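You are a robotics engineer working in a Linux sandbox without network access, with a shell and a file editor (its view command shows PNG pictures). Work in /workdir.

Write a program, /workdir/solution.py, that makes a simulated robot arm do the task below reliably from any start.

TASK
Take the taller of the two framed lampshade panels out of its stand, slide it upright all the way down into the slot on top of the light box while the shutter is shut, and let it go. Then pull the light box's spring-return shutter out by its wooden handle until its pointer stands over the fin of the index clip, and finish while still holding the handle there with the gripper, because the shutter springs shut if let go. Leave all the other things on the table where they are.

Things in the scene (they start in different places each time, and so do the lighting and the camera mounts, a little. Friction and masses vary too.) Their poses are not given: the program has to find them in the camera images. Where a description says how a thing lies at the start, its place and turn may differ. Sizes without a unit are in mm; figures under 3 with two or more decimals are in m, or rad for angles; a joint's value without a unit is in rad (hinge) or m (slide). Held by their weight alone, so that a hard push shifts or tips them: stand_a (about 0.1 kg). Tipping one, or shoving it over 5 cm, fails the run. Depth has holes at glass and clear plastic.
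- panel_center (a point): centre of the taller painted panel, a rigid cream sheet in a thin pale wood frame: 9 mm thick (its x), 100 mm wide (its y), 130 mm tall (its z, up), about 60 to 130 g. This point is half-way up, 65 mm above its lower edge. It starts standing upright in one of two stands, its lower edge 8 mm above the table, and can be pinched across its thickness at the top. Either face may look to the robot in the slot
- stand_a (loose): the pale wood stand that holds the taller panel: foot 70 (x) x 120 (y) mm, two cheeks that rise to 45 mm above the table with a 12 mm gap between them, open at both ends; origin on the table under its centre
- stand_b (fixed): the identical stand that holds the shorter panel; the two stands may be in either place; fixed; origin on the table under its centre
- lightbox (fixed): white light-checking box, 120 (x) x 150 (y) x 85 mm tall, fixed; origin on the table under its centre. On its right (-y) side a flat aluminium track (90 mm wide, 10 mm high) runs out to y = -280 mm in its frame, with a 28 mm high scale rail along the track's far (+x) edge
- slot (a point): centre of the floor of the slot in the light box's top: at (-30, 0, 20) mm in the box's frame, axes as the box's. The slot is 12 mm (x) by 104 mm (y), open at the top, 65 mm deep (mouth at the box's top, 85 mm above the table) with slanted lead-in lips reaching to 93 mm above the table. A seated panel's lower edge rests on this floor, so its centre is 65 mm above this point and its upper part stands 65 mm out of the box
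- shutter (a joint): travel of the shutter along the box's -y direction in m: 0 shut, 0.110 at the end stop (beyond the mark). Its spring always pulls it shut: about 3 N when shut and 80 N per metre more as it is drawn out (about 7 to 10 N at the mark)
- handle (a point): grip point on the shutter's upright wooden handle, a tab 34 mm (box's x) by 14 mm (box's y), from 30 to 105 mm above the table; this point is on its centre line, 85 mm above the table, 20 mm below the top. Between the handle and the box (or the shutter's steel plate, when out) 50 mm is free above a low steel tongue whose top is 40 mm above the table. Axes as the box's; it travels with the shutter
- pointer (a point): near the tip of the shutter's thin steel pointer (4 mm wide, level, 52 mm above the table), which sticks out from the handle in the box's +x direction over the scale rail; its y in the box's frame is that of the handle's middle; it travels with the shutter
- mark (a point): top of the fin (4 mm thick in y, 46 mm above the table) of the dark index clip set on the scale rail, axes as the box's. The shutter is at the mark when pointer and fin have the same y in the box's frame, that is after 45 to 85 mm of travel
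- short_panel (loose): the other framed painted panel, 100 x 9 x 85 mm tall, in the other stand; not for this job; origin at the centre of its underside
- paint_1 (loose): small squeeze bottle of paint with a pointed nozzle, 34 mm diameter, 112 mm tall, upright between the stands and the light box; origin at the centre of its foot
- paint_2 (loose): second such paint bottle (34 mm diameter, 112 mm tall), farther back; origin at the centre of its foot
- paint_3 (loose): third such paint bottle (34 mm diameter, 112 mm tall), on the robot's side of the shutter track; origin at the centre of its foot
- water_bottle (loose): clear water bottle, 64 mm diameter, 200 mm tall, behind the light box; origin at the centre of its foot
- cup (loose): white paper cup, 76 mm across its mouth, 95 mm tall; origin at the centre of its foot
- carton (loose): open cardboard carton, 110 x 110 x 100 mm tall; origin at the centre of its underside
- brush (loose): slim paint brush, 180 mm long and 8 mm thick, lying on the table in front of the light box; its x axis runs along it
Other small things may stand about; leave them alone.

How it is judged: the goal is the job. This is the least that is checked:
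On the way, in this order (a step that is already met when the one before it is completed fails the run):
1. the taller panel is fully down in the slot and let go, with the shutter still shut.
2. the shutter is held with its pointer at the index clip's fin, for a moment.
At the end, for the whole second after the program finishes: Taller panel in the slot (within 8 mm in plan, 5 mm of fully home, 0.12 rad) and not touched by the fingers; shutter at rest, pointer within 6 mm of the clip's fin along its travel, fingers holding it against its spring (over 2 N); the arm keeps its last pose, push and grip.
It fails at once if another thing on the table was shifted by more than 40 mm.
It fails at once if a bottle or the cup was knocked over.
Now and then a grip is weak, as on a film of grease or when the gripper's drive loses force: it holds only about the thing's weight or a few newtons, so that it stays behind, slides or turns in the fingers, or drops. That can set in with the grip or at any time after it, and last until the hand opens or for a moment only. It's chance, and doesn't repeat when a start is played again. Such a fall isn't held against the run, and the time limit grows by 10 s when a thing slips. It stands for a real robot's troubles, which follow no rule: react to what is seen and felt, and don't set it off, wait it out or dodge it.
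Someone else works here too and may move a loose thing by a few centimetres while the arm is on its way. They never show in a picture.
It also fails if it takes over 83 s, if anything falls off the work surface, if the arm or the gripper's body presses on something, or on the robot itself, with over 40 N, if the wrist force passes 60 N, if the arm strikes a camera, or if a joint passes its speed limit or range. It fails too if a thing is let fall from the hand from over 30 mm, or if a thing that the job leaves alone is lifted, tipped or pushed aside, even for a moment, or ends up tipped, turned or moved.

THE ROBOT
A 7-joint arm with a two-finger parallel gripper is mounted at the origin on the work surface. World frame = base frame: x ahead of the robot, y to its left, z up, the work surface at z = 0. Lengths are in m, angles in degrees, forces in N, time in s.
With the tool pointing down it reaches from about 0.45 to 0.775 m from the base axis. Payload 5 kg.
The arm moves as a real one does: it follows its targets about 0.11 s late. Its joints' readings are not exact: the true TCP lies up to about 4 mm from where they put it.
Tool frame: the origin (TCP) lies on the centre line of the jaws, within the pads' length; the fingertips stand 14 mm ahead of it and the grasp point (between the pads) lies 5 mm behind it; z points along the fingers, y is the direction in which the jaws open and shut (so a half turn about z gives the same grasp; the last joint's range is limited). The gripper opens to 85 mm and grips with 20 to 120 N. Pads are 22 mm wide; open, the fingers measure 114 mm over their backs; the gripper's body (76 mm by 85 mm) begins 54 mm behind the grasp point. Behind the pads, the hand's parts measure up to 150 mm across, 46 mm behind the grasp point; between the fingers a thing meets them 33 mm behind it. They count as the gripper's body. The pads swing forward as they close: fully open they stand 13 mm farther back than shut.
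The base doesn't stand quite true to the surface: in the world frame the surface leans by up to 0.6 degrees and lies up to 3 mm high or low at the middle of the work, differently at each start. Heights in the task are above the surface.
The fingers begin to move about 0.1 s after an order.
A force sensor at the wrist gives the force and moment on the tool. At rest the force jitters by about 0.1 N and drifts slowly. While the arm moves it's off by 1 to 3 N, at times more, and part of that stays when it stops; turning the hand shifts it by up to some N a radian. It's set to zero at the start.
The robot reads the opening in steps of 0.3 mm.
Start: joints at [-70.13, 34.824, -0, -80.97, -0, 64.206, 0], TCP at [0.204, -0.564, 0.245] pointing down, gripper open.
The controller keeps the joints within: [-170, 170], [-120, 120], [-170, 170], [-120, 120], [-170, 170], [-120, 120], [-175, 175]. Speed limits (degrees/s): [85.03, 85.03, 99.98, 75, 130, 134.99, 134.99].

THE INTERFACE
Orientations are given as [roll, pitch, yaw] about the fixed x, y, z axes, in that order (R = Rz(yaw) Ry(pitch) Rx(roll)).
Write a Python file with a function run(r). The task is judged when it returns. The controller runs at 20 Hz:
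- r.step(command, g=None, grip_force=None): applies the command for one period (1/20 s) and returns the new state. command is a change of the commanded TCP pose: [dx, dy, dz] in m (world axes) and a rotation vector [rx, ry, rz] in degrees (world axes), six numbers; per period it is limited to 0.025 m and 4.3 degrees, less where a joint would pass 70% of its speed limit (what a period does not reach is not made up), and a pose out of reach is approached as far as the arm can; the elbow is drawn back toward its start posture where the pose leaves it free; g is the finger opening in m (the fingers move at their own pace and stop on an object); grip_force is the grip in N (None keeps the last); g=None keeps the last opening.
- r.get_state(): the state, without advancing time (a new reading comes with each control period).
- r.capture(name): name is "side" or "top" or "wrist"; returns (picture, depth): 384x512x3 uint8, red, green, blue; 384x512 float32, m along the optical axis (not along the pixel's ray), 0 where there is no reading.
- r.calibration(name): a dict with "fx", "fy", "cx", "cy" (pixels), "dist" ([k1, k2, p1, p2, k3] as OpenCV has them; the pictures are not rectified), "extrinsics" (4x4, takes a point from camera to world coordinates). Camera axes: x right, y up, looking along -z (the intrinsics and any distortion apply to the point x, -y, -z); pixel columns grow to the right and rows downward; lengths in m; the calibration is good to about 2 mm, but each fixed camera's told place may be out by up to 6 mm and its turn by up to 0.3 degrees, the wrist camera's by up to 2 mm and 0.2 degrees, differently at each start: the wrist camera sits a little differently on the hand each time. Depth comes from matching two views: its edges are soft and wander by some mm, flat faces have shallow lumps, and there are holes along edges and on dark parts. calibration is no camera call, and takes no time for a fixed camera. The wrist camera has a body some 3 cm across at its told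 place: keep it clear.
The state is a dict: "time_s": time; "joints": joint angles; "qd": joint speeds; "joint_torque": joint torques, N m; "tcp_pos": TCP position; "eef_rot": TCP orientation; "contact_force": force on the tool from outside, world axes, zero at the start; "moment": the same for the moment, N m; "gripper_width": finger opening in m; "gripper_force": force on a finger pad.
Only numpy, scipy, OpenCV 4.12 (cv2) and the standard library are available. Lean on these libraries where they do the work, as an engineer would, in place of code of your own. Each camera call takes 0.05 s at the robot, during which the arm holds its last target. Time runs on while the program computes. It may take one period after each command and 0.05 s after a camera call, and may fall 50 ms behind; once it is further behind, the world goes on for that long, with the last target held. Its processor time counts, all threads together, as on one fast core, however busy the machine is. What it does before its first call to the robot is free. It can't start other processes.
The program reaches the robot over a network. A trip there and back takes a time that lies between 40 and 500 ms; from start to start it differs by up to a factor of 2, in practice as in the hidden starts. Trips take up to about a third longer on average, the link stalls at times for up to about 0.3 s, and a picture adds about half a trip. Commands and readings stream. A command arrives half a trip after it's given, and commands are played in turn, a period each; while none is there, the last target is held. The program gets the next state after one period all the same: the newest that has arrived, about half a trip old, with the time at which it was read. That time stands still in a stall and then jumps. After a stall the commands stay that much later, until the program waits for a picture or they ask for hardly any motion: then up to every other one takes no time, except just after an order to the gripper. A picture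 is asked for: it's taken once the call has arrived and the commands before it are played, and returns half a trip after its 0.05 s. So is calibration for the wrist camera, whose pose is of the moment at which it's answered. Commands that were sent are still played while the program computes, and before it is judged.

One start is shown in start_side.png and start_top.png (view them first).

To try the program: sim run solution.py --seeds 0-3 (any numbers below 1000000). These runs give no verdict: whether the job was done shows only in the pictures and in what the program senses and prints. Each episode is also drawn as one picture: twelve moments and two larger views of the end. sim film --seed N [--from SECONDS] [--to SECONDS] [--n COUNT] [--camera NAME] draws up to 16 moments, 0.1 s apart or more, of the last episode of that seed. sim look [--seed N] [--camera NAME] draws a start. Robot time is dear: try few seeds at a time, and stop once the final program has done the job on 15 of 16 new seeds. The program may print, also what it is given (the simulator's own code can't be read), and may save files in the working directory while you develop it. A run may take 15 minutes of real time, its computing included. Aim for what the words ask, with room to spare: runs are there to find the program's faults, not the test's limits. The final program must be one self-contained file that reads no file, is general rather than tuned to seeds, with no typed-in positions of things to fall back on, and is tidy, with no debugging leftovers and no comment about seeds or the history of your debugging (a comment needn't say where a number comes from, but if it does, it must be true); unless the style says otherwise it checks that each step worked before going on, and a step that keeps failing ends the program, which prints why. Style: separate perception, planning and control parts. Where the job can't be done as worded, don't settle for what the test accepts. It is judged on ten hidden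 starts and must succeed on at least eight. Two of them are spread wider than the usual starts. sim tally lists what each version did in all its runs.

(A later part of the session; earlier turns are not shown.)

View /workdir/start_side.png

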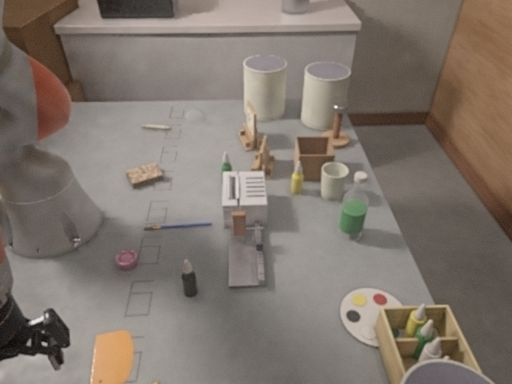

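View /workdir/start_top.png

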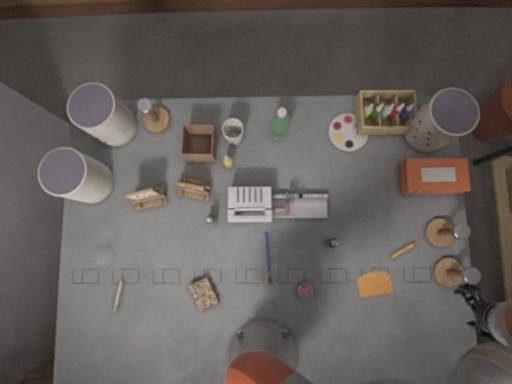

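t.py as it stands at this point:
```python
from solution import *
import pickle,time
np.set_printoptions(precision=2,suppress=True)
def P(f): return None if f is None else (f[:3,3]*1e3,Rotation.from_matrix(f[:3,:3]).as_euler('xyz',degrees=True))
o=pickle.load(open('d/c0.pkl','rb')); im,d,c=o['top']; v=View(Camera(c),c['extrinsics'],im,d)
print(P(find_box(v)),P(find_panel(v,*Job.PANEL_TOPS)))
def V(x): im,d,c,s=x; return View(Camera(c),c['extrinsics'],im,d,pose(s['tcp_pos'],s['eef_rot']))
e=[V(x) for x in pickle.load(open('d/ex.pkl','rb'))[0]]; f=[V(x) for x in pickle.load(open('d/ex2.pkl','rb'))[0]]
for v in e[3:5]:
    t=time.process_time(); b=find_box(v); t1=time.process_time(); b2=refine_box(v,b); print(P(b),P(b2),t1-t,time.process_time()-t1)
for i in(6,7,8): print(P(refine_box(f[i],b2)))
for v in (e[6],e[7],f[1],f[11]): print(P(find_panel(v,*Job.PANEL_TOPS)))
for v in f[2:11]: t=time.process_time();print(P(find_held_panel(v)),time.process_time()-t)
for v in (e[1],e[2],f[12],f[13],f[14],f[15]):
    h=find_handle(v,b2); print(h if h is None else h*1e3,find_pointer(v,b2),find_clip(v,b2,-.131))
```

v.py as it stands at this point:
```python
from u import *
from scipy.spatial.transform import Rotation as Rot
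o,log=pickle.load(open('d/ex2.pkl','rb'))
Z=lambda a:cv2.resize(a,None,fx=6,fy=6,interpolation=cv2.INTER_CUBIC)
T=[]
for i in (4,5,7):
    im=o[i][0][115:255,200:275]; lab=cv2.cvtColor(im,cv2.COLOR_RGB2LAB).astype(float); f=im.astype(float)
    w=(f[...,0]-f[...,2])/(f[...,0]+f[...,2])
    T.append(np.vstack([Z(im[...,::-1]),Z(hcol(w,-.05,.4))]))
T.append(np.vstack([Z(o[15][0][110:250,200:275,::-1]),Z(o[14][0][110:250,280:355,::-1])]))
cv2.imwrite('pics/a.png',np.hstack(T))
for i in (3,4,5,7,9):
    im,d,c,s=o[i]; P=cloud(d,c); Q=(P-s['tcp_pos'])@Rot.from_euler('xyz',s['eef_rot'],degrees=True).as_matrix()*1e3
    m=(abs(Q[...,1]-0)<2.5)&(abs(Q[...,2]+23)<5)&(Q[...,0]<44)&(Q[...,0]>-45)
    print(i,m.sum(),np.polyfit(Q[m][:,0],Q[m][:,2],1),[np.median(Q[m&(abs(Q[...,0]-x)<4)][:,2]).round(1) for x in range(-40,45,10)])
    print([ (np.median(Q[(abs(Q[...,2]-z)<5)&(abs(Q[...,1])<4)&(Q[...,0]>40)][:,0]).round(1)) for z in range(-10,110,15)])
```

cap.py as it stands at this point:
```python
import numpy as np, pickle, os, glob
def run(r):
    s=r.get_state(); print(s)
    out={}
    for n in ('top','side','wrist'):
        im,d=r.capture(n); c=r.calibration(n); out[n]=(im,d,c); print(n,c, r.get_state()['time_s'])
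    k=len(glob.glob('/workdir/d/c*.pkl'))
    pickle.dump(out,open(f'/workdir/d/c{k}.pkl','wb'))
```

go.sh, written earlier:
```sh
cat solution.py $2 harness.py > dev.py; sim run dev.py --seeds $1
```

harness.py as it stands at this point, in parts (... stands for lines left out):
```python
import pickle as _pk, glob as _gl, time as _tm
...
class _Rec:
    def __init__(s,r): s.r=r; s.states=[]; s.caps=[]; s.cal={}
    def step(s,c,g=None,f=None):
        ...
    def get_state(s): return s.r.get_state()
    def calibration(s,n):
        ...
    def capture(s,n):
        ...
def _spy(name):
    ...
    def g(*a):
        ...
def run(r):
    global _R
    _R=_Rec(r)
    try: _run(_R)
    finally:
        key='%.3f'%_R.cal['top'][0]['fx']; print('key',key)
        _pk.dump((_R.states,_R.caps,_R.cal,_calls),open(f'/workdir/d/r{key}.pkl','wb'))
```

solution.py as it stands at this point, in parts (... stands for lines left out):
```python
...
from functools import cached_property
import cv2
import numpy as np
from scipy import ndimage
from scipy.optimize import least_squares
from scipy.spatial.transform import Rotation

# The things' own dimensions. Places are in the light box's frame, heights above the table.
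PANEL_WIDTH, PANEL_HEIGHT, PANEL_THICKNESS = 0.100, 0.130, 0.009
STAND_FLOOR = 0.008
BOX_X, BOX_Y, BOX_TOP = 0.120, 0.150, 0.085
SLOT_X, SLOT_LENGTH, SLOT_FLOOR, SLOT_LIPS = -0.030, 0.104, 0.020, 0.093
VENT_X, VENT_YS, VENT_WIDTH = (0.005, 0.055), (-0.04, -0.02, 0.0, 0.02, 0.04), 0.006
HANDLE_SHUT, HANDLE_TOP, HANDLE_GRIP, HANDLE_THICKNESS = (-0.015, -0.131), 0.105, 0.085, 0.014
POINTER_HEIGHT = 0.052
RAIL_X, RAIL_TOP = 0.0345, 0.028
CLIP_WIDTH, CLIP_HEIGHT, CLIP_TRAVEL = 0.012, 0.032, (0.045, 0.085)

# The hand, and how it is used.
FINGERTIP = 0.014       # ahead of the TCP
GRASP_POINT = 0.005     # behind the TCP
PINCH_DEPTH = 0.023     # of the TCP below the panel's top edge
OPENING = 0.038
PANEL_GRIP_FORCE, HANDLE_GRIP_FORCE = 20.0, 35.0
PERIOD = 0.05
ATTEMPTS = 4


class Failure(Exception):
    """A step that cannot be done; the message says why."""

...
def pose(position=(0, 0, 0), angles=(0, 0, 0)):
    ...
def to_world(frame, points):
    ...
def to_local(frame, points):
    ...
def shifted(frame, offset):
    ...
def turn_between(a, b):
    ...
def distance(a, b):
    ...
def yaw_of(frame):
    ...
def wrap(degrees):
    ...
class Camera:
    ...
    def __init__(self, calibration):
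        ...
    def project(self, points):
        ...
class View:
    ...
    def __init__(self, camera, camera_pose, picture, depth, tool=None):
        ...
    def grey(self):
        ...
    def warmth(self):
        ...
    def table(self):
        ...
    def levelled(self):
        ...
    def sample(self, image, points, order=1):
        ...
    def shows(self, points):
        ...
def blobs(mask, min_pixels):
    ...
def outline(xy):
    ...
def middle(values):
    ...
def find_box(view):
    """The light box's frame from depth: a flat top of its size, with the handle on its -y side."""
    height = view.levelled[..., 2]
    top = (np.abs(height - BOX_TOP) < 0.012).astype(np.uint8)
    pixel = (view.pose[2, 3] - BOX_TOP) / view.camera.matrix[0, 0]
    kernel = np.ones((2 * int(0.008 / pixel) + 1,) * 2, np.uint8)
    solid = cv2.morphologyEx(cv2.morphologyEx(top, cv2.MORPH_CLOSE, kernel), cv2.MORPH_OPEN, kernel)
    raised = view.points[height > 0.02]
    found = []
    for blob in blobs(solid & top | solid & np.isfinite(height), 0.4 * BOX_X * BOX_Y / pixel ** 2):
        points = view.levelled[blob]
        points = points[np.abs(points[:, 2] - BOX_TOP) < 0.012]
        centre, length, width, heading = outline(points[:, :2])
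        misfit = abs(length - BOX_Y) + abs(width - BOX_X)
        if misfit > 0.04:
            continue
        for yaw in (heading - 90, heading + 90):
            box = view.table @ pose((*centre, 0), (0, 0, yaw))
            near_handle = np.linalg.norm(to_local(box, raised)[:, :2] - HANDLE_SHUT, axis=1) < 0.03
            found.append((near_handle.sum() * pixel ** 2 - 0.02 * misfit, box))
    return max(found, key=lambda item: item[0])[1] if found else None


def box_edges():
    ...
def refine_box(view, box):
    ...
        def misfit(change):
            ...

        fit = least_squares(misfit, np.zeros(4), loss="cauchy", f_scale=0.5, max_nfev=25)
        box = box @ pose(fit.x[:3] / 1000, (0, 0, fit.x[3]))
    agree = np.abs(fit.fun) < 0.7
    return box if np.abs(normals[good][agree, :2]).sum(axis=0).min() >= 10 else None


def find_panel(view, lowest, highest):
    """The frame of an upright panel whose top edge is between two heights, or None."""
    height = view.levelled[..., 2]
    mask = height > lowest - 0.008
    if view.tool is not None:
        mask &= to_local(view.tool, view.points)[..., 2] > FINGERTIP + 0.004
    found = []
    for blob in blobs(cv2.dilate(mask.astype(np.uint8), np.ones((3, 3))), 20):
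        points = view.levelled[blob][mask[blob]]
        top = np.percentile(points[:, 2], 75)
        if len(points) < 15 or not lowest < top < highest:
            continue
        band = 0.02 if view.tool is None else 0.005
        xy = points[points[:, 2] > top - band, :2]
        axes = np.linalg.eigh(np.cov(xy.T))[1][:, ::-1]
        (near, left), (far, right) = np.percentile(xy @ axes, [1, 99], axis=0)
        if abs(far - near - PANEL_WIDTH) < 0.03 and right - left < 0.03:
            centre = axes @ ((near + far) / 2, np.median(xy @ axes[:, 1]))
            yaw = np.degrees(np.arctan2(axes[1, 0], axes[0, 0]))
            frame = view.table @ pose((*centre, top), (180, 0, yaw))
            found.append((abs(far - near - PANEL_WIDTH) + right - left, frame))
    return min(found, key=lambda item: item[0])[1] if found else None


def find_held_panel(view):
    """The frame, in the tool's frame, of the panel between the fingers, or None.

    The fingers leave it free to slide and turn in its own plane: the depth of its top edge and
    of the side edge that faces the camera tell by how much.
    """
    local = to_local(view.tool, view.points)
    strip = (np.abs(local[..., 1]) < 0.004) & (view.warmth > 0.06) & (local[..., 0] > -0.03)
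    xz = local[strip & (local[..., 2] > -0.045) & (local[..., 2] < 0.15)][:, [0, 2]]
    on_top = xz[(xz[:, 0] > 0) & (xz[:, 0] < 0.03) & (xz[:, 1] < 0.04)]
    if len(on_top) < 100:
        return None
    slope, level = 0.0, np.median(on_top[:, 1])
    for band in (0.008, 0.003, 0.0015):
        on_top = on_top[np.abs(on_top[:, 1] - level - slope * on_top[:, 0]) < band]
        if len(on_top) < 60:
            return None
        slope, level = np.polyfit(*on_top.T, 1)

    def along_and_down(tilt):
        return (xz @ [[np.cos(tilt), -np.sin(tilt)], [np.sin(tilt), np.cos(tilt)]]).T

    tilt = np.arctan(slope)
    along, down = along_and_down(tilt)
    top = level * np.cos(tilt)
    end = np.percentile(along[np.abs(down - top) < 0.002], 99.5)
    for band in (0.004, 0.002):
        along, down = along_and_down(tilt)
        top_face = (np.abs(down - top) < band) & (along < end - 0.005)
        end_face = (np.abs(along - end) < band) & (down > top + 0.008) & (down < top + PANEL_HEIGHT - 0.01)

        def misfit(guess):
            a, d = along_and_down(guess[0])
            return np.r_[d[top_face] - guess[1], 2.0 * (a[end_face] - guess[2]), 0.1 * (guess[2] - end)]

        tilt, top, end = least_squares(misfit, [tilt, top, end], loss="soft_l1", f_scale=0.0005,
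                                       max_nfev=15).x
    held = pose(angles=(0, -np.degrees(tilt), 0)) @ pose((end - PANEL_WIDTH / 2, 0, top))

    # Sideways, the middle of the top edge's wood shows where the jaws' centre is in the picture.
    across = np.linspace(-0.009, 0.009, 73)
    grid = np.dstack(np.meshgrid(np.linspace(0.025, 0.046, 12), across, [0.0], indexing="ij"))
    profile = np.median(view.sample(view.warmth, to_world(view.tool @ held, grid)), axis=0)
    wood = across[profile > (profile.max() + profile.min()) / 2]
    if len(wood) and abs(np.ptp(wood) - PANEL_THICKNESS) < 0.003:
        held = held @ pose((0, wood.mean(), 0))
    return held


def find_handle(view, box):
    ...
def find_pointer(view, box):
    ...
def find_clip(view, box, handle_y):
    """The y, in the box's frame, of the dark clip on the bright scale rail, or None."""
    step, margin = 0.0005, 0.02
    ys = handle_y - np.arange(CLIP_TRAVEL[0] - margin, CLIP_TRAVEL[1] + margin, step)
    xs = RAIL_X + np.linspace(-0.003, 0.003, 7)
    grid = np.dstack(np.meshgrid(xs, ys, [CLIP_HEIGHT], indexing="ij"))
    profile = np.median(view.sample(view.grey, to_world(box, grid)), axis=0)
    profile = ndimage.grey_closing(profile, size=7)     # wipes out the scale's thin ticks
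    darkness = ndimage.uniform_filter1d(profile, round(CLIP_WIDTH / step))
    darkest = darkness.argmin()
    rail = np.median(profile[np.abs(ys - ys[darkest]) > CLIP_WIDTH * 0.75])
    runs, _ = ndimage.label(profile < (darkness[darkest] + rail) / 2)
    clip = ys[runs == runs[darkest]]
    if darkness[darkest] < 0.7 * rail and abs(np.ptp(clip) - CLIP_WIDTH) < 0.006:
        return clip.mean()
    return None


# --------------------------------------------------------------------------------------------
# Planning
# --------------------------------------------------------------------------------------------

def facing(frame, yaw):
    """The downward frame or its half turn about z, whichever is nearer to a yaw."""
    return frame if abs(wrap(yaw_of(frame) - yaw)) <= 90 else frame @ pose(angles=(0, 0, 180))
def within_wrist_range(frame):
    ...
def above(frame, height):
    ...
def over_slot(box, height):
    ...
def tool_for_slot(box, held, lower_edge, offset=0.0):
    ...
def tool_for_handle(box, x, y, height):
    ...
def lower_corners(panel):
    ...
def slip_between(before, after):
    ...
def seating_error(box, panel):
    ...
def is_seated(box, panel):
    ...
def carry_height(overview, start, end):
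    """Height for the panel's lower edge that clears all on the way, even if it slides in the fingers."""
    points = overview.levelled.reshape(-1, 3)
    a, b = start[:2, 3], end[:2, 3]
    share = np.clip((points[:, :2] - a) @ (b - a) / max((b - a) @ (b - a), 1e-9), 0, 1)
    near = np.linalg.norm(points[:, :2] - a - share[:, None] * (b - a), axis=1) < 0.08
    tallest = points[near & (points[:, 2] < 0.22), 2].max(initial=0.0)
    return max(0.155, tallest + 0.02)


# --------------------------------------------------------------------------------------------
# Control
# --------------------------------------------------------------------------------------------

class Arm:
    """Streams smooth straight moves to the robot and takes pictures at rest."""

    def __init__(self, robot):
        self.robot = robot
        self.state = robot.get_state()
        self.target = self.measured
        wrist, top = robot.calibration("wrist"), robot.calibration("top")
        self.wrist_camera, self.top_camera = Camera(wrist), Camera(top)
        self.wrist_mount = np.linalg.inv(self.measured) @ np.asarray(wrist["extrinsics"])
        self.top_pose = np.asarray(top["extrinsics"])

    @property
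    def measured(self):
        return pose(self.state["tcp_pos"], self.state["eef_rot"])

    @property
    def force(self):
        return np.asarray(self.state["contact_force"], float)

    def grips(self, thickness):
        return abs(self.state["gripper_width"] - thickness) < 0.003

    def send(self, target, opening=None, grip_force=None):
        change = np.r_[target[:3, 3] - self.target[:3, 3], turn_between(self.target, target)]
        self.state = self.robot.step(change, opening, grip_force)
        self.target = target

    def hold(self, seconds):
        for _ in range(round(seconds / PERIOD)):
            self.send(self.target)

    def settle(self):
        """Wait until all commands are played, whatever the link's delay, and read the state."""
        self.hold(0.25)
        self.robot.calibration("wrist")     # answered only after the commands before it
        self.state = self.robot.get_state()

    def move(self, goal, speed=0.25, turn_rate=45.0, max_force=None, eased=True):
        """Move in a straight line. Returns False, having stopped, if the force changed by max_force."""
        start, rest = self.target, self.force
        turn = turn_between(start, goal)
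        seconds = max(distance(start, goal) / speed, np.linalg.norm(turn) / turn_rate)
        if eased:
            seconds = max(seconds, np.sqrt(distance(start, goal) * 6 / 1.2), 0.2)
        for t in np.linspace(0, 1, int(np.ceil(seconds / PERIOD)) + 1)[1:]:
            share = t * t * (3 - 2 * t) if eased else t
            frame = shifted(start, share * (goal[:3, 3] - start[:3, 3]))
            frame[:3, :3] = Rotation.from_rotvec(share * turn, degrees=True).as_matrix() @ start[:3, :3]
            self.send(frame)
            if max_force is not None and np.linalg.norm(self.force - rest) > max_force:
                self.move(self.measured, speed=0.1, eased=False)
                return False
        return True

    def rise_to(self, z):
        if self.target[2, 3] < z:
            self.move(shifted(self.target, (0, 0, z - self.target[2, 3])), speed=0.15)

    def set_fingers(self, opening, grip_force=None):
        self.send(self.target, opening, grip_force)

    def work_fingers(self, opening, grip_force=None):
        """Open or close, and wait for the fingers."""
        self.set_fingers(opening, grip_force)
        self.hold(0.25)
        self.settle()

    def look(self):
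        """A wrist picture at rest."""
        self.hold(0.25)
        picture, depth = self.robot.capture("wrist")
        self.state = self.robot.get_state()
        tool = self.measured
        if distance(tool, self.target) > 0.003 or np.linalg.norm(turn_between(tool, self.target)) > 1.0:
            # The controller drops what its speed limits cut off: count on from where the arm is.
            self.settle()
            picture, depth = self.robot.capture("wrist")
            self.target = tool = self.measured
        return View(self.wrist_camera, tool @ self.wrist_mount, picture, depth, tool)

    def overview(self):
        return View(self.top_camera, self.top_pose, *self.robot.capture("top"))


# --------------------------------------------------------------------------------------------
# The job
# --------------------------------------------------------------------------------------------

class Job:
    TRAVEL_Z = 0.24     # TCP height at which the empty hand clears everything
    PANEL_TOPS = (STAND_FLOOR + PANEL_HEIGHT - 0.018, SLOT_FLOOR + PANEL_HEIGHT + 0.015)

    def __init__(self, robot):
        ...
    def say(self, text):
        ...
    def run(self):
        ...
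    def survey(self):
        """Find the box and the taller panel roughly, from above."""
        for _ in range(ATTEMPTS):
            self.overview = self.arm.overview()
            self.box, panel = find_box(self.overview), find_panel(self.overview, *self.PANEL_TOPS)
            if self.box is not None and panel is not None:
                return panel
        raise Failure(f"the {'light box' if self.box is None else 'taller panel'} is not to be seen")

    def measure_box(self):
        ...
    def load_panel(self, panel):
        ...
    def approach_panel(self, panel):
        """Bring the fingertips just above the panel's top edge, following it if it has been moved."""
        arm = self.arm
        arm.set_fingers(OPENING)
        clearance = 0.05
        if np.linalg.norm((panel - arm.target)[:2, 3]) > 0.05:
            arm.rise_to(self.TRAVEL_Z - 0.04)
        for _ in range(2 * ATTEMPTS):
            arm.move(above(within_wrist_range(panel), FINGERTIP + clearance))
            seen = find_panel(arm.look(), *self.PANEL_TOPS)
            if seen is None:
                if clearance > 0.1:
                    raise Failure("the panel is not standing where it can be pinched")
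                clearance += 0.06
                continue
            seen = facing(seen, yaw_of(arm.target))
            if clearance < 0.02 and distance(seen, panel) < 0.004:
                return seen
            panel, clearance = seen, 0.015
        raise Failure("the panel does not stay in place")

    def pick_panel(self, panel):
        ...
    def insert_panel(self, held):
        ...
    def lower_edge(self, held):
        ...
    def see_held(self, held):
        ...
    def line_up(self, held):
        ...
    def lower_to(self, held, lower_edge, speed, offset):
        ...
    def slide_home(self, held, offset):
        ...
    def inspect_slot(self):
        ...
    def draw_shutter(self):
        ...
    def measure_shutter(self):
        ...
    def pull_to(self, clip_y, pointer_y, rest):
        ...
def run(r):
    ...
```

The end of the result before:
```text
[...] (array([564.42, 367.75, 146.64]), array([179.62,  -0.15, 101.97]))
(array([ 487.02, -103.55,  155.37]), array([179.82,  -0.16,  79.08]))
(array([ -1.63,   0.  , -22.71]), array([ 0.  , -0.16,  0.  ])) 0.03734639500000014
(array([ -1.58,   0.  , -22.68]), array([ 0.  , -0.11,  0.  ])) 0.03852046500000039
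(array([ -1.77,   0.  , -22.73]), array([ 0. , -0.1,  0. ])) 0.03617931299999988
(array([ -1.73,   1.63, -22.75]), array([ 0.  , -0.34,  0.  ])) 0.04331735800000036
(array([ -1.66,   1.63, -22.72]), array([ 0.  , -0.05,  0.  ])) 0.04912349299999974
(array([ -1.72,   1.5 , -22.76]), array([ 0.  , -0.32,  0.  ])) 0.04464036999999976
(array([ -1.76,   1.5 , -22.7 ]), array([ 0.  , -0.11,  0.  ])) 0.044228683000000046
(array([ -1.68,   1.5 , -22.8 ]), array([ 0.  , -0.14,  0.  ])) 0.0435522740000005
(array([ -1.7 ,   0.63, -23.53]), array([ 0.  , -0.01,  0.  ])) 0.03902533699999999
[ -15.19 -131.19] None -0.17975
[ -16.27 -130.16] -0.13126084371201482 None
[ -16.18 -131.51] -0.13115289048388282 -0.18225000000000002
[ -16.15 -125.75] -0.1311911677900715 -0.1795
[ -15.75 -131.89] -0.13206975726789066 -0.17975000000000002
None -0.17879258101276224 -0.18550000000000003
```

```bash
cd /workdir; cat >> t.py <<'E'
print()
T=[]
for v in (e[1],e[2],f[12],f[13],f[14],f[15]):
    ys=np.arange(-.16,-.2,-.001); xs=RAIL_X+np.linspace(-.003,.003,7)
    g=to_world(b2,np.dstack(np.meshgrid(xs,ys,[CLIP_HEIGHT],indexing='ij')))
    print(to_local(b2,v.pose[:3,3])*1e3,np.median(v.sample(v.grey,g),0).astype(int))
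    print(np.nan_to_num(np.median(v.sample(to_local(b2,v.points)[...,2],g),0)*1e3).astype(int))
    g=to_world(b2,np.dstack(np.meshgrid(np.arange(.055,.01,-.0002),np.arange(-.15,-.21,-.0002),[CLIP_HEIGHT],indexing='ij')))
    T.append(v.sample(v.grey,g))
cv2.imwrite('pics/a.png',np.vstack([np.hstack(T[:3]),np.hstack(T[3:])]).astype(np.uint8))
E
python3 t.py | tail -42
```

View /workdir/pics/a.png

```text
(array([ -1.66,   1.63, -22.72]), array([ 0.  , -0.05,  0.  ])) 0.06100608800000007
(array([ -1.72,   1.5 , -22.76]), array([ 0.  , -0.32,  0.  ])) 0.039880700000000324
(array([ -1.76,   1.5 , -22.7 ]), array([ 0.  , -0.11,  0.  ])) 0.038776996000000175
(array([ -1.68,   1.5 , -22.8 ]), array([ 0.  , -0.14,  0.  ])) 0.04396628399999969
(array([ -1.7 ,   0.63, -23.53]), array([ 0.  , -0.01,  0.  ])) 0.03955681600000016
[ -15.19 -131.19] None -0.17975
[ -16.27 -130.16] -0.13126084371201482 None
[ -16.18 -131.51] -0.13115289048388282 -0.18225000000000002
[ -16.15 -125.75] -0.1311911677900715 -0.1795
[ -15.75 -131.89] -0.13206975726789066 -0.17975000000000002
None -0.17879258101276224 -0.18550000000000003

[  83.12 -126.17  364.13] [144 144 171 180 182 181 182 182 175 156 132 110 140 119  79  57  51  50
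  53  58  79  81  75  63  50  51  95 125 125 108 101 119 148 151 151 152
 154 157 150 130 113]
[ 0  0 28 28 27 28 28 28 28 28 28 29 30 33 34 36 38 40 42 44 45 45 44 43
 40 38 35 33 31 29 29 28 28 27 28 28 28 28 27 28 28]
[  82.81 -126.44  274.13] [147 138 197 199 197 196 195 195 189 174 125 115 140 122  84  71  61  58
  52  42  59  85  91  89  79  54  84 122 129 106  94 130 152 153 151 152
 154 159 159 122 103]
[28 28 28 28 27 27 27 27 28 28 28 28 28 30 32 34 35 35  0  0 42 44 45 45
 45 42 37 30 28 27 28 28 28 28 27 28 28 27 27 27 28]
[  63.04 -144.78  320.75] [162 121 187 193 192 192 191 189 187 179 144 109 165 150  86  59  58  61
  68  77  91  92  88  73  46  61 104 135 134 123 104 123 161 165 164 166
 168 172 171 155 133]
[28 28 27 27 27 28 28 27 28 27 28 28 29 31 33 35 36 38 41 43 45 45 44 41
 38 36 32 29 28 28 28 27 28 27 27 27 27 28 28 28 28]
[  62.66 -145.1   210.75] [151  96 170 174 170 168 167 167 163 158 104  73 129 109  68  43  37  38
  33  21  48  74  71  71  64  47  86 142 147 127  79 145 162 162 162 164
 167 171 171 128  86]
[28 28 27 27 27 27  0  0  0 27 27 27 28 31 34 35 35 36 36 39 41 44 45 45
 44 40 34 29 28 27 27 27 27 27 27 27 27 27 27 27 28]
[  62.69 -144.9   210.81] [182 116 199 197 192 189 189 187 185 179 133  95 152 137  86  51  45  46
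  39  26  52  75  72  72  65  49  82 142 147 129  77 140 162 163 161 163
 166 170 172 131  90]
[27 28 27 27 27 27 27 27 27  0 28 27 28 30 34 35 35 35 37 39 43 44 45 45
 44 39 33  0 27 27 27  0 27 27 27 27 27 27 27 28 28]
[  62.52 -191.62  210.75] [207 202 104 193 203 197 195 198 193 192 187 166  96 178 124 188 175 174
 182 134  41  36  39  35  35  31  93 116 114 117 121  67 108 143 143 143
 145 152 154 156 146]
[27 28 28  0  0 27 27 27 27  0  0  0 28 33  0 51 53 53 53 51 47  0  0  0
 35 34  0 28 27 27 27 28 27 27 27  0  0 27 27 27 27]
```

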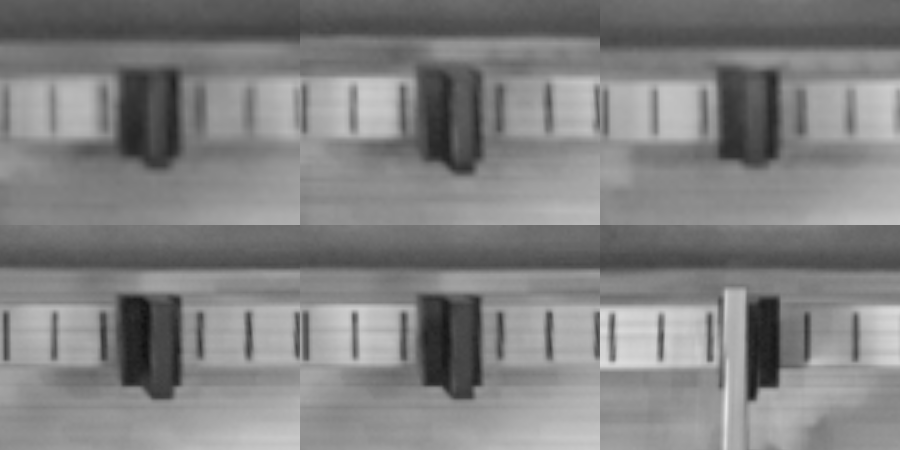

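```bash
cd /workdir; python3 - <<'E'
s=open('solution.py').read()
a=s.index("    profile = np.median(view.sample(view.grey, to_world(box, grid)), axis=0)\n    profile = ndimage.grey_closing"); b=s.index("# ----",a)
s=s[:a]+'''    profile = np.median(view.sample(view.grey, to_world(box, grid)), axis=0)
    half, reach = round(CLIP_WIDTH / 2 / step), round(0.002 / step)
    darkness = ndimage.uniform_filter1d(profile, 2 * half + 1)
    border = half + reach
    darkest = border + darkness[border:-border].argmin()
    if not darkness[darkest] < 0.75 * np.median(profile):
        return None
    rise = np.gradient(profile)
    around = np.arange(-reach, reach + 1)
    first, last = darkest - half + around, darkest + half + around
    clip_y = (ys[first[rise[first].argmin()]] + ys[last[rise[last].argmax()]]) / 2

    # A shadow lies flat on the rail; the clip stands proud of it, or gives no depth.
    x, y, z = np.moveaxis(to_local(box, view.points), 2, 0)
    heights = z[(np.abs(x - RAIL_X) < 0.004) & (np.abs(y - clip_y) < 0.004)]
    return None if len(heights) > 10 and np.median(heights) < RAIL_TOP + 0.003 else clip_y


'''+s[b:]
s=s.replace("solid & top | solid & np.isfinite(height)","solid")
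open('solution.py','w').write(s)
E
python3 t.py | sed -n 20,26p; sh go.sh 1-3
```

```text
[ -15.19 -131.19] None -0.17950000000000002
[ -16.27 -130.16] -0.13126084371201482 -0.17975000000000002
[ -16.18 -131.51] -0.13115289048388282 -0.17950000000000002
[ -16.15 -125.75] -0.1311911677900715 -0.17950000000000002
[ -15.75 -131.89] -0.13206975726789066 -0.18000000000000002
None -0.17879258101276224 -0.18550000000000003

seed 1: ran (30.77 s)
  peaks (forces smoothed over 0.04 s; joint_speed as a share of its limit): {'wrist_N': 13.43, 'joint_speed': 0.57}
  printed:
    [ 22.2 s] the panel is seated and let go
    [ 29.4 s] the pointer is 1.1 mm from the fin, held against 9.0 N
    key 331.088
seed 2: ran (31.16 s, 0.05 s of it while the program computed)
  peaks (forces smoothed over 0.04 s; joint_speed as a share of its limit): {'wrist_N': 12.74, 'joint_speed': 0.55}
  printed:
    [ 22.7 s] the panel is seated and let go
    [ 29.8 s] the pointer is 0.4 mm from the fin, held against 8.0 N
    key 331.088
seed 3: ran (2.02 s)
  peaks (forces smoothed over 0.04 s; joint_speed as a share of its limit): {'wrist_N': 0.03, 'joint_speed': 0.0}
  printed:
    [  0.0 s] stopped: the taller panel is not to be seen
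    key 331.088
seed 1 drawn, picture: /workdir/pics/film_6_1.png
seed 2 drawn, picture: /workdir/pics/film_6_2.png
3 run
```

```bash
cd /workdir; sed -i "s/key='%.3f'%_R.cal\['top'\]\[0\]\['fx'\]/key='%.5f'%_R.cal['top'][0]['extrinsics'][0][3]/" harness.py
cat > L.py <<'E'
from solution import *
import pickle,sys,u
np.set_printoptions(precision=2,suppress=True,linewidth=200)
def P(f): return None if f is None else np.r_[f[:3,3]*1e3,Rotation.from_matrix(f[:3,:3]).as_euler('xyz',degrees=True)]
def load(key):
    states,caps,cal,calls=pickle.load(open(f'd/r{key}.pkl','rb'))
    c,s=cal['wrist']; M=np.linalg.inv(pose(s['tcp_pos'],s['eef_rot']))@c['extrinsics']; wc=Camera(c); V=[]
    for n,im,d,s in caps:
        t=pose(s['tcp_pos'],s['eef_rot'])
        V.append(View(wc,t@M,im,d,t) if n=='wrist' else View(Camera(cal[n][0]),cal[n][0]['extrinsics'],im,d)); V[-1].s=s
    return states,V,calls
if __name__=='__main__':
    states,V,calls=load(sys.argv[1])
    for n,i,a,o,t in calls:
        s=V[i].s
        print(i,'%.1f'%s['time_s'],n,P(o) if np.shape(o)==(4,4) else (None if o is None else np.round(o*1e3,1)),'F',s['contact_force'].round(1),'w%.1f g%.0f cpu%.2f'%(s['gripper_width']*1e3,s['gripper_force'],t))
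    t=[v.picture[...,::-1].astype(np.uint8) for v in V]
    while len(t)%4: t.append(t[0]*0)
    cv2.imwrite('pics/a.png',np.vstack([np.hstack(t[i:i+4]) for i in range(0,len(t),4)]))
    if len(sys.argv)>2:
        for s,c,g,f in states:
            if float(sys.argv[2])<s['time_s']<float(sys.argv[3]): print('%.2f'%s['time_s'],s['tcp_pos']*1e3,s['contact_force'].round(1),'w%.1f g%.1f'%(s['gripper_width']*1e3,s['gripper_force']),c[:3]*1e3,g)
E
cat > v.py <<'E'
from L import *
_,V,_=load('331.088')
T=[]
for v in V[:2]:
    T.append(np.hstack([v.picture[140:260,100:300,::-1].astype(np.uint8),u.hcol(v.levelled[140:260,100:300,2])]))
    h=v.levelled[...,2]; mask=h>.1
    for b in blobs(cv2.dilate(mask.astype(np.uint8),np.ones((3,3))),20):
        p=v.levelled[b][mask[b]]; print(len(p),p.mean(0)*1e3,np.percentile(p[:,2],[50,75,95])*1e3,outline(p[:,:2])[1:])
cv2.imwrite('pics/a.png',cv2.resize(np.vstack(T),None,fx=4,fy=4,interpolation=0))
E
python3 v.py
```

View /workdir/pics/a.png

View /workdir/pics/film_6_1.png

```text
2284 [830.96 547.19 184.81] [198.72 201.55 204.8 ] (0.2134545135498047, 0.16046971130371093, 43.31313705444336)
156 [863.44 400.6  139.78] [145.54 148.3  150.75] (0.05256504058837891, 0.050136035919189456, 21.52426528930664)
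2159 [ 792.46 -599.81  183.17] [197.75 200.2  202.95] (0.2238525390625, 0.1560043487548828, 125.39567565917969)
42 [ 799.55 -121.58  187.94] [193.68 196.98 200.19] (0.06149216079711914, 0.017987573623657226, 158.4916763305664)
2385 [618.98 623.36 185.61] [199.34 201.86 204.81] (0.2027425994873047, 0.16351719665527345, 69.27496337890625)
78 [530.39 247.75 116.84] [118.94 122.43 125.69] (0.09013443756103516, 0.011757545471191407, 107.46124267578125)
161 [ 423.   -633.08  138.59] [144.49 148.56 151.4 ] (0.05066986846923828, 0.04347382354736328, 77.04426574707031)
4737 [ 210.53 -430.52  554.5 ] [629.11 661.55 682.32] (0.44572427368164064, 0.23088215637207032, 109.59795188903809)
2438 [107.19   5.15 381.33] [423.3  455.91 485.04] (0.24622390747070313, 0.09239263916015625, 84.75932312011719)
848 [ 189.56 -181.72  703.42] [708.74 719.66 728.89] (0.17907733154296876, 0.04955181503295898, 82.1449203491211)
590 [ 427.7  -234.77  104.68] [104.93 105.66 106.41] (0.03153137016296387, 0.013778026580810548, 172.54607391357422)
29703 [ 438.79 -111.37  298.57] [303.48 312.37 320.82] (0.4871890258789062, 0.2621985168457031, 179.7353744506836)
```

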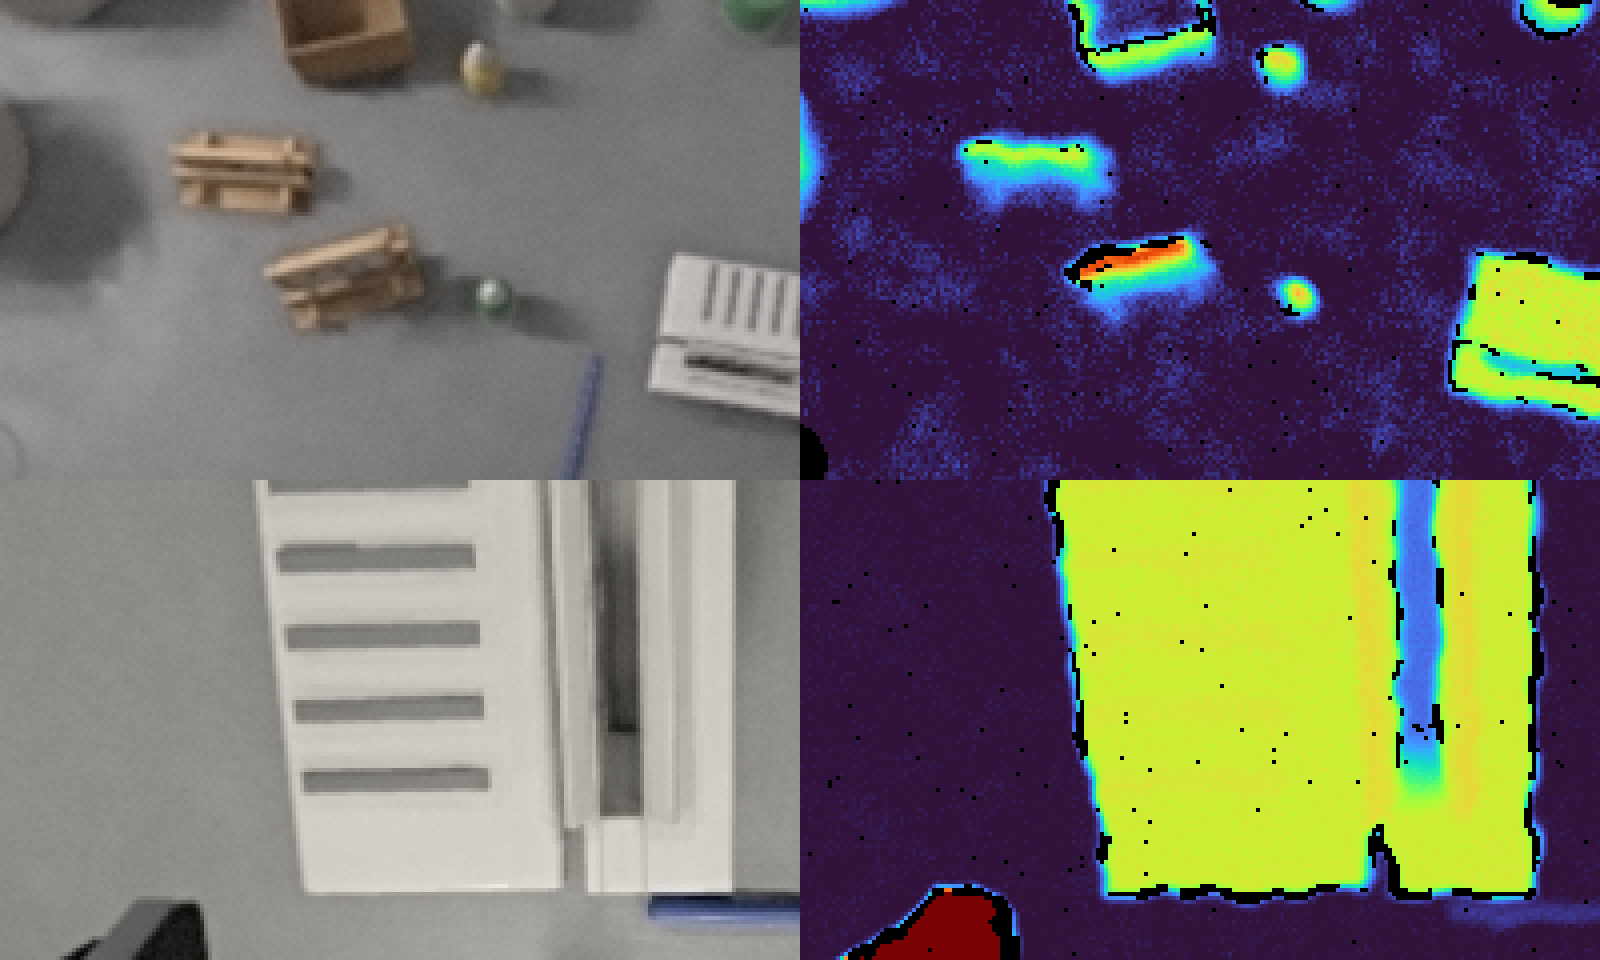

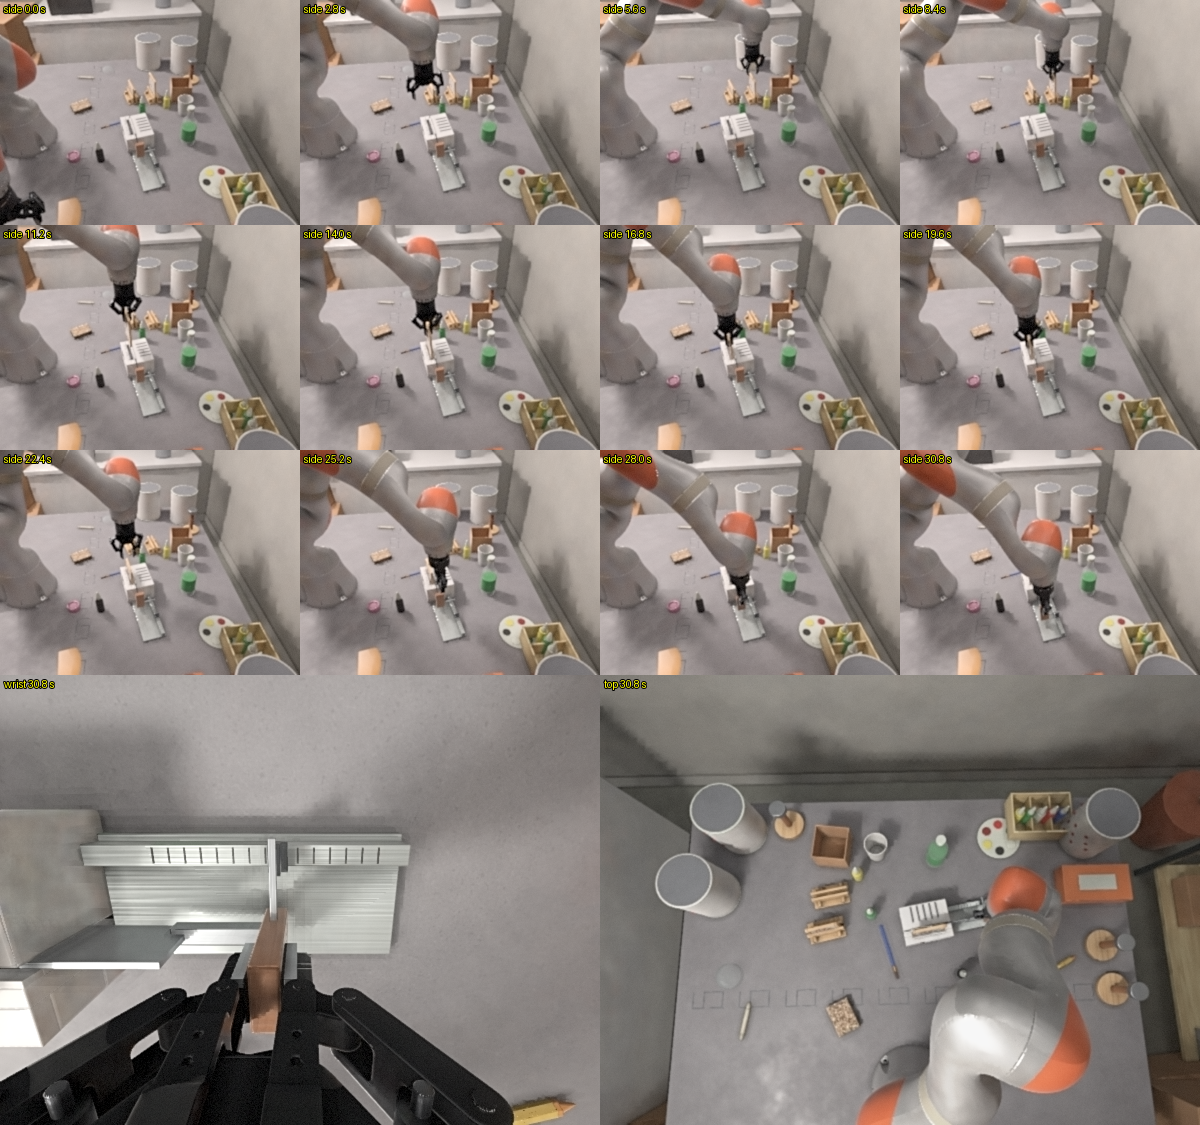

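```bash
cd /workdir; cat > cap.py <<'E'
import pickle
def run(r):
    im,d=r.capture('top'); c=r.calibration('top'); k='%.5f'%c['extrinsics'][0][3]; print(k)
    pickle.dump((im,d,c),open(f'/workdir/d/t{k}.pkl','wb'))
E
sim run cap.py --seeds 3-14 | grep -v peaks | grep -v printed | paste - - 
python3 - <<'E'
s=open('solution.py').read()
a=s.index("def find_panel("); b=s.index("def find_held_panel")
s=s[:a]+'''def ridge(view, points):
    """A panel's frame for a row of levelled points, with the row's length and width."""
    xy = points[:, :2]
    axes = np.linalg.eigh(np.cov(xy.T))[1][:, ::-1]
    (near, left), (far, right) = np.percentile(xy @ axes, [1, 99], axis=0)
    centre = axes @ ((near + far) / 2, np.median(xy @ axes[:, 1]))
    yaw = np.degrees(np.arctan2(axes[1, 0], axes[0, 0]))
    return view.table @ pose((*centre, STAND_TOP), (180, 0, yaw)), far - near, right - left


def find_stands(overview):
    """Rough frames of what may be the taller panel, the likeliest first.

    From afar the depth of so thin a thing is blurred and too low, so heights only rank them.
    """
    height = overview.levelled[..., 2]
    found = []
    for level in (0.055, 0.08, 0.105):
        for blob in blobs(height > level, 20):
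            points = overview.levelled[blob]
            top = np.percentile(points[:, 2], 90)
            frame, length, width = ridge(overview, points)
            if (top < STAND_TOP + 0.015 and abs(length - PANEL_WIDTH) < 0.035 and width < 0.04
                    and np.median(overview.warmth[blob]) > 0.04 and np.hypot(*frame[:2, 3]) < REACH):
                found.append((top, frame))
    frames = []
    for _, frame in sorted(found, key=lambda item: -item[0]):
        if all(distance(frame, other) > 0.04 for other in frames):
            frames.append(frame)
    return frames


def find_panel(view):
    """The frame of the taller panel, upright in its stand or in the slot, in a wrist picture; or None."""
    lowest, highest = STAND_TOP - 0.015, SLOT_FLOOR + PANEL_HEIGHT + 0.015
    mask = view.levelled[..., 2] > lowest - 0.005
    mask &= to_local(view.tool, view.points)[..., 2] > FINGERTIP + 0.004
    found = []
    for blob in blobs(cv2.dilate(mask.astype(np.uint8), np.ones((3, 3))), 200):
        points = view.levelled[blob][mask[blob]]
        top = np.percentile(points[:, 2], 75)
        if lowest < top < highest:
            frame, length, width = ridge(view, points[points[:, 2] > top - 0.005])
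            if abs(length - PANEL_WIDTH) < 0.02 and width < 0.02:
                found.append((abs(length - PANEL_WIDTH), frame @ pose((0, 0, STAND_TOP - top))))
    return min(found, key=lambda item: item[0])[1] if found else None


'''+s[b:]
s=s.replace("STAND_FLOOR = 0.008","STAND_TOP = 0.008 + PANEL_HEIGHT     # of the taller panel in its stand")
s=s.replace("PERIOD = 0.05","REACH = 0.80\nPERIOD = 0.05")
s=s.replace(", *self.PANEL_TOPS","").replace("    PANEL_TOPS = (STAND_FLOOR + PANEL_HEIGHT - 0.018, SLOT_FLOOR + PANEL_HEIGHT + 0.015)\n","")
open('solution.py','w').write(s)
E
cat > v.py <<'E'
from L import *
import glob,time
T=[]
for fn in sorted(glob.glob('d/t*.pkl')):
    im,d,c=pickle.load(open(fn,'rb')); cam=Camera(c); t=time.process_time(); v=View(cam,c['extrinsics'],im,d); b=find_box(v); S=find_stands(v)
    print(fn,P(b)[[0,1,5]],[P(s)[[0,1,5]] for s in S],round(time.process_time()-t,2))
    im=cv2.resize(im[90:290,90:400,::-1],None,fx=2,fy=2)
    px=lambda p:[tuple(((q-(90,90))*2).astype(int)) for q in cam.project(to_local(v.pose,p))]
    for i,s in enumerate(S): cv2.line(im,*px(to_world(s,[(-.05,0,0),(.05,0,0)])),(0,0,255) if i==0 else (255,0,0),1)
    cv2.line(im,*px(to_world(b,[(-.03,.05,.085),(-.03,-.13,.085)])),(0,255,0),1); T.append(im)
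cv2.imwrite('pics/a.png',np.vstack([np.hstack(T[i:i+3]) for i in range(0,12,3)]))
E
python3 v.py
```

View /workdir/pics/a.png

```text
seed 3: ran (1.47 s)	    0.36875
seed 4: ran (1.52 s)	    0.36476
seed 5: ran (1.52 s)	    0.36665
seed 6: ran (1.51 s)	    0.40228
seed 7: ran (1.55 s)	    0.34761
seed 8: ran (1.5 s)	    0.39267
seed 9: ran (1.53 s)	    0.37510
seed 10: ran (1.49 s)	    0.40168
seed 11: ran (1.52 s)	    0.35865
seed 12: ran (1.5 s)	    0.36806
seed 13: ran (1.47 s)	    0.39792
seed 14: ran (1.55 s)	    0.38199
12 run	
d/t0.34761.pkl [629.66  27.91  -6.82] [array([531.51, 285.43,  82.34]), array([664.66, 261.12,  96.34])] 0.18
d/t0.35865.pkl [478.7  -53.83 -11.98] [array([490.38, 387.84, 103.17]), array([439.15, 244.22,  80.51])] 0.09
d/t0.36476.pkl [575.65  -8.51  -8.91] [array([455.9 , 392.39,  98.91]), array([572.92, 251.72, 121.32])] 0.1
d/t0.36665.pkl [628.07  12.19  -4.74] [array([527.75, 227.38, 106.43]), array([575.36, 392.53, 103.29])] 0.09
d/t0.36806.pkl [ 609.6  -631.23 -163.58] [array([543.53, 379.49, 106.4 ]), array([551.87, 223.49,  91.43])] 0.11
d/t0.36875.pkl [496.99 -56.62   1.24] [array([479.7 , 211.3 ,  93.06]), array([501.81, 382.18, 109.34])] 0.1
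d/t0.37510.pkl [ 587.19 -138.45    1.85] [array([497.21, 327.98,  89.22]), array([586.88, 175.6 ,  71.15])] 0.1
d/t0.38199.pkl [582.7  -57.53   8.7 ] [array([590.22, 319.71,  94.69]), array([375.41, 397.07, 122.04])] 0.11
d/t0.39267.pkl [538.14 -53.96   3.85] [array([617.27, 313.97,  69.51]), array([486.99, 173.02,  91.48])] 0.11
d/t0.39792.pkl [632.07 -55.63  -0.65] [array([613.16, 146.06,  88.84])] 0.14
d/t0.40168.pkl [500.08 -44.78 -10.31] [array([554.27, 283.32, 102.69]), array([462.37, 206.58, 105.93]), array([676.59, 195.19, 105.9 ]), array([796.89,  -5.26,  81.84])] 0.18
d/t0.40228.pkl [649.86   4.29   0.17] [array([609.96, 239.14,  79.56]), array([475.24, 231.6 ,  89.46])] 0.1
```

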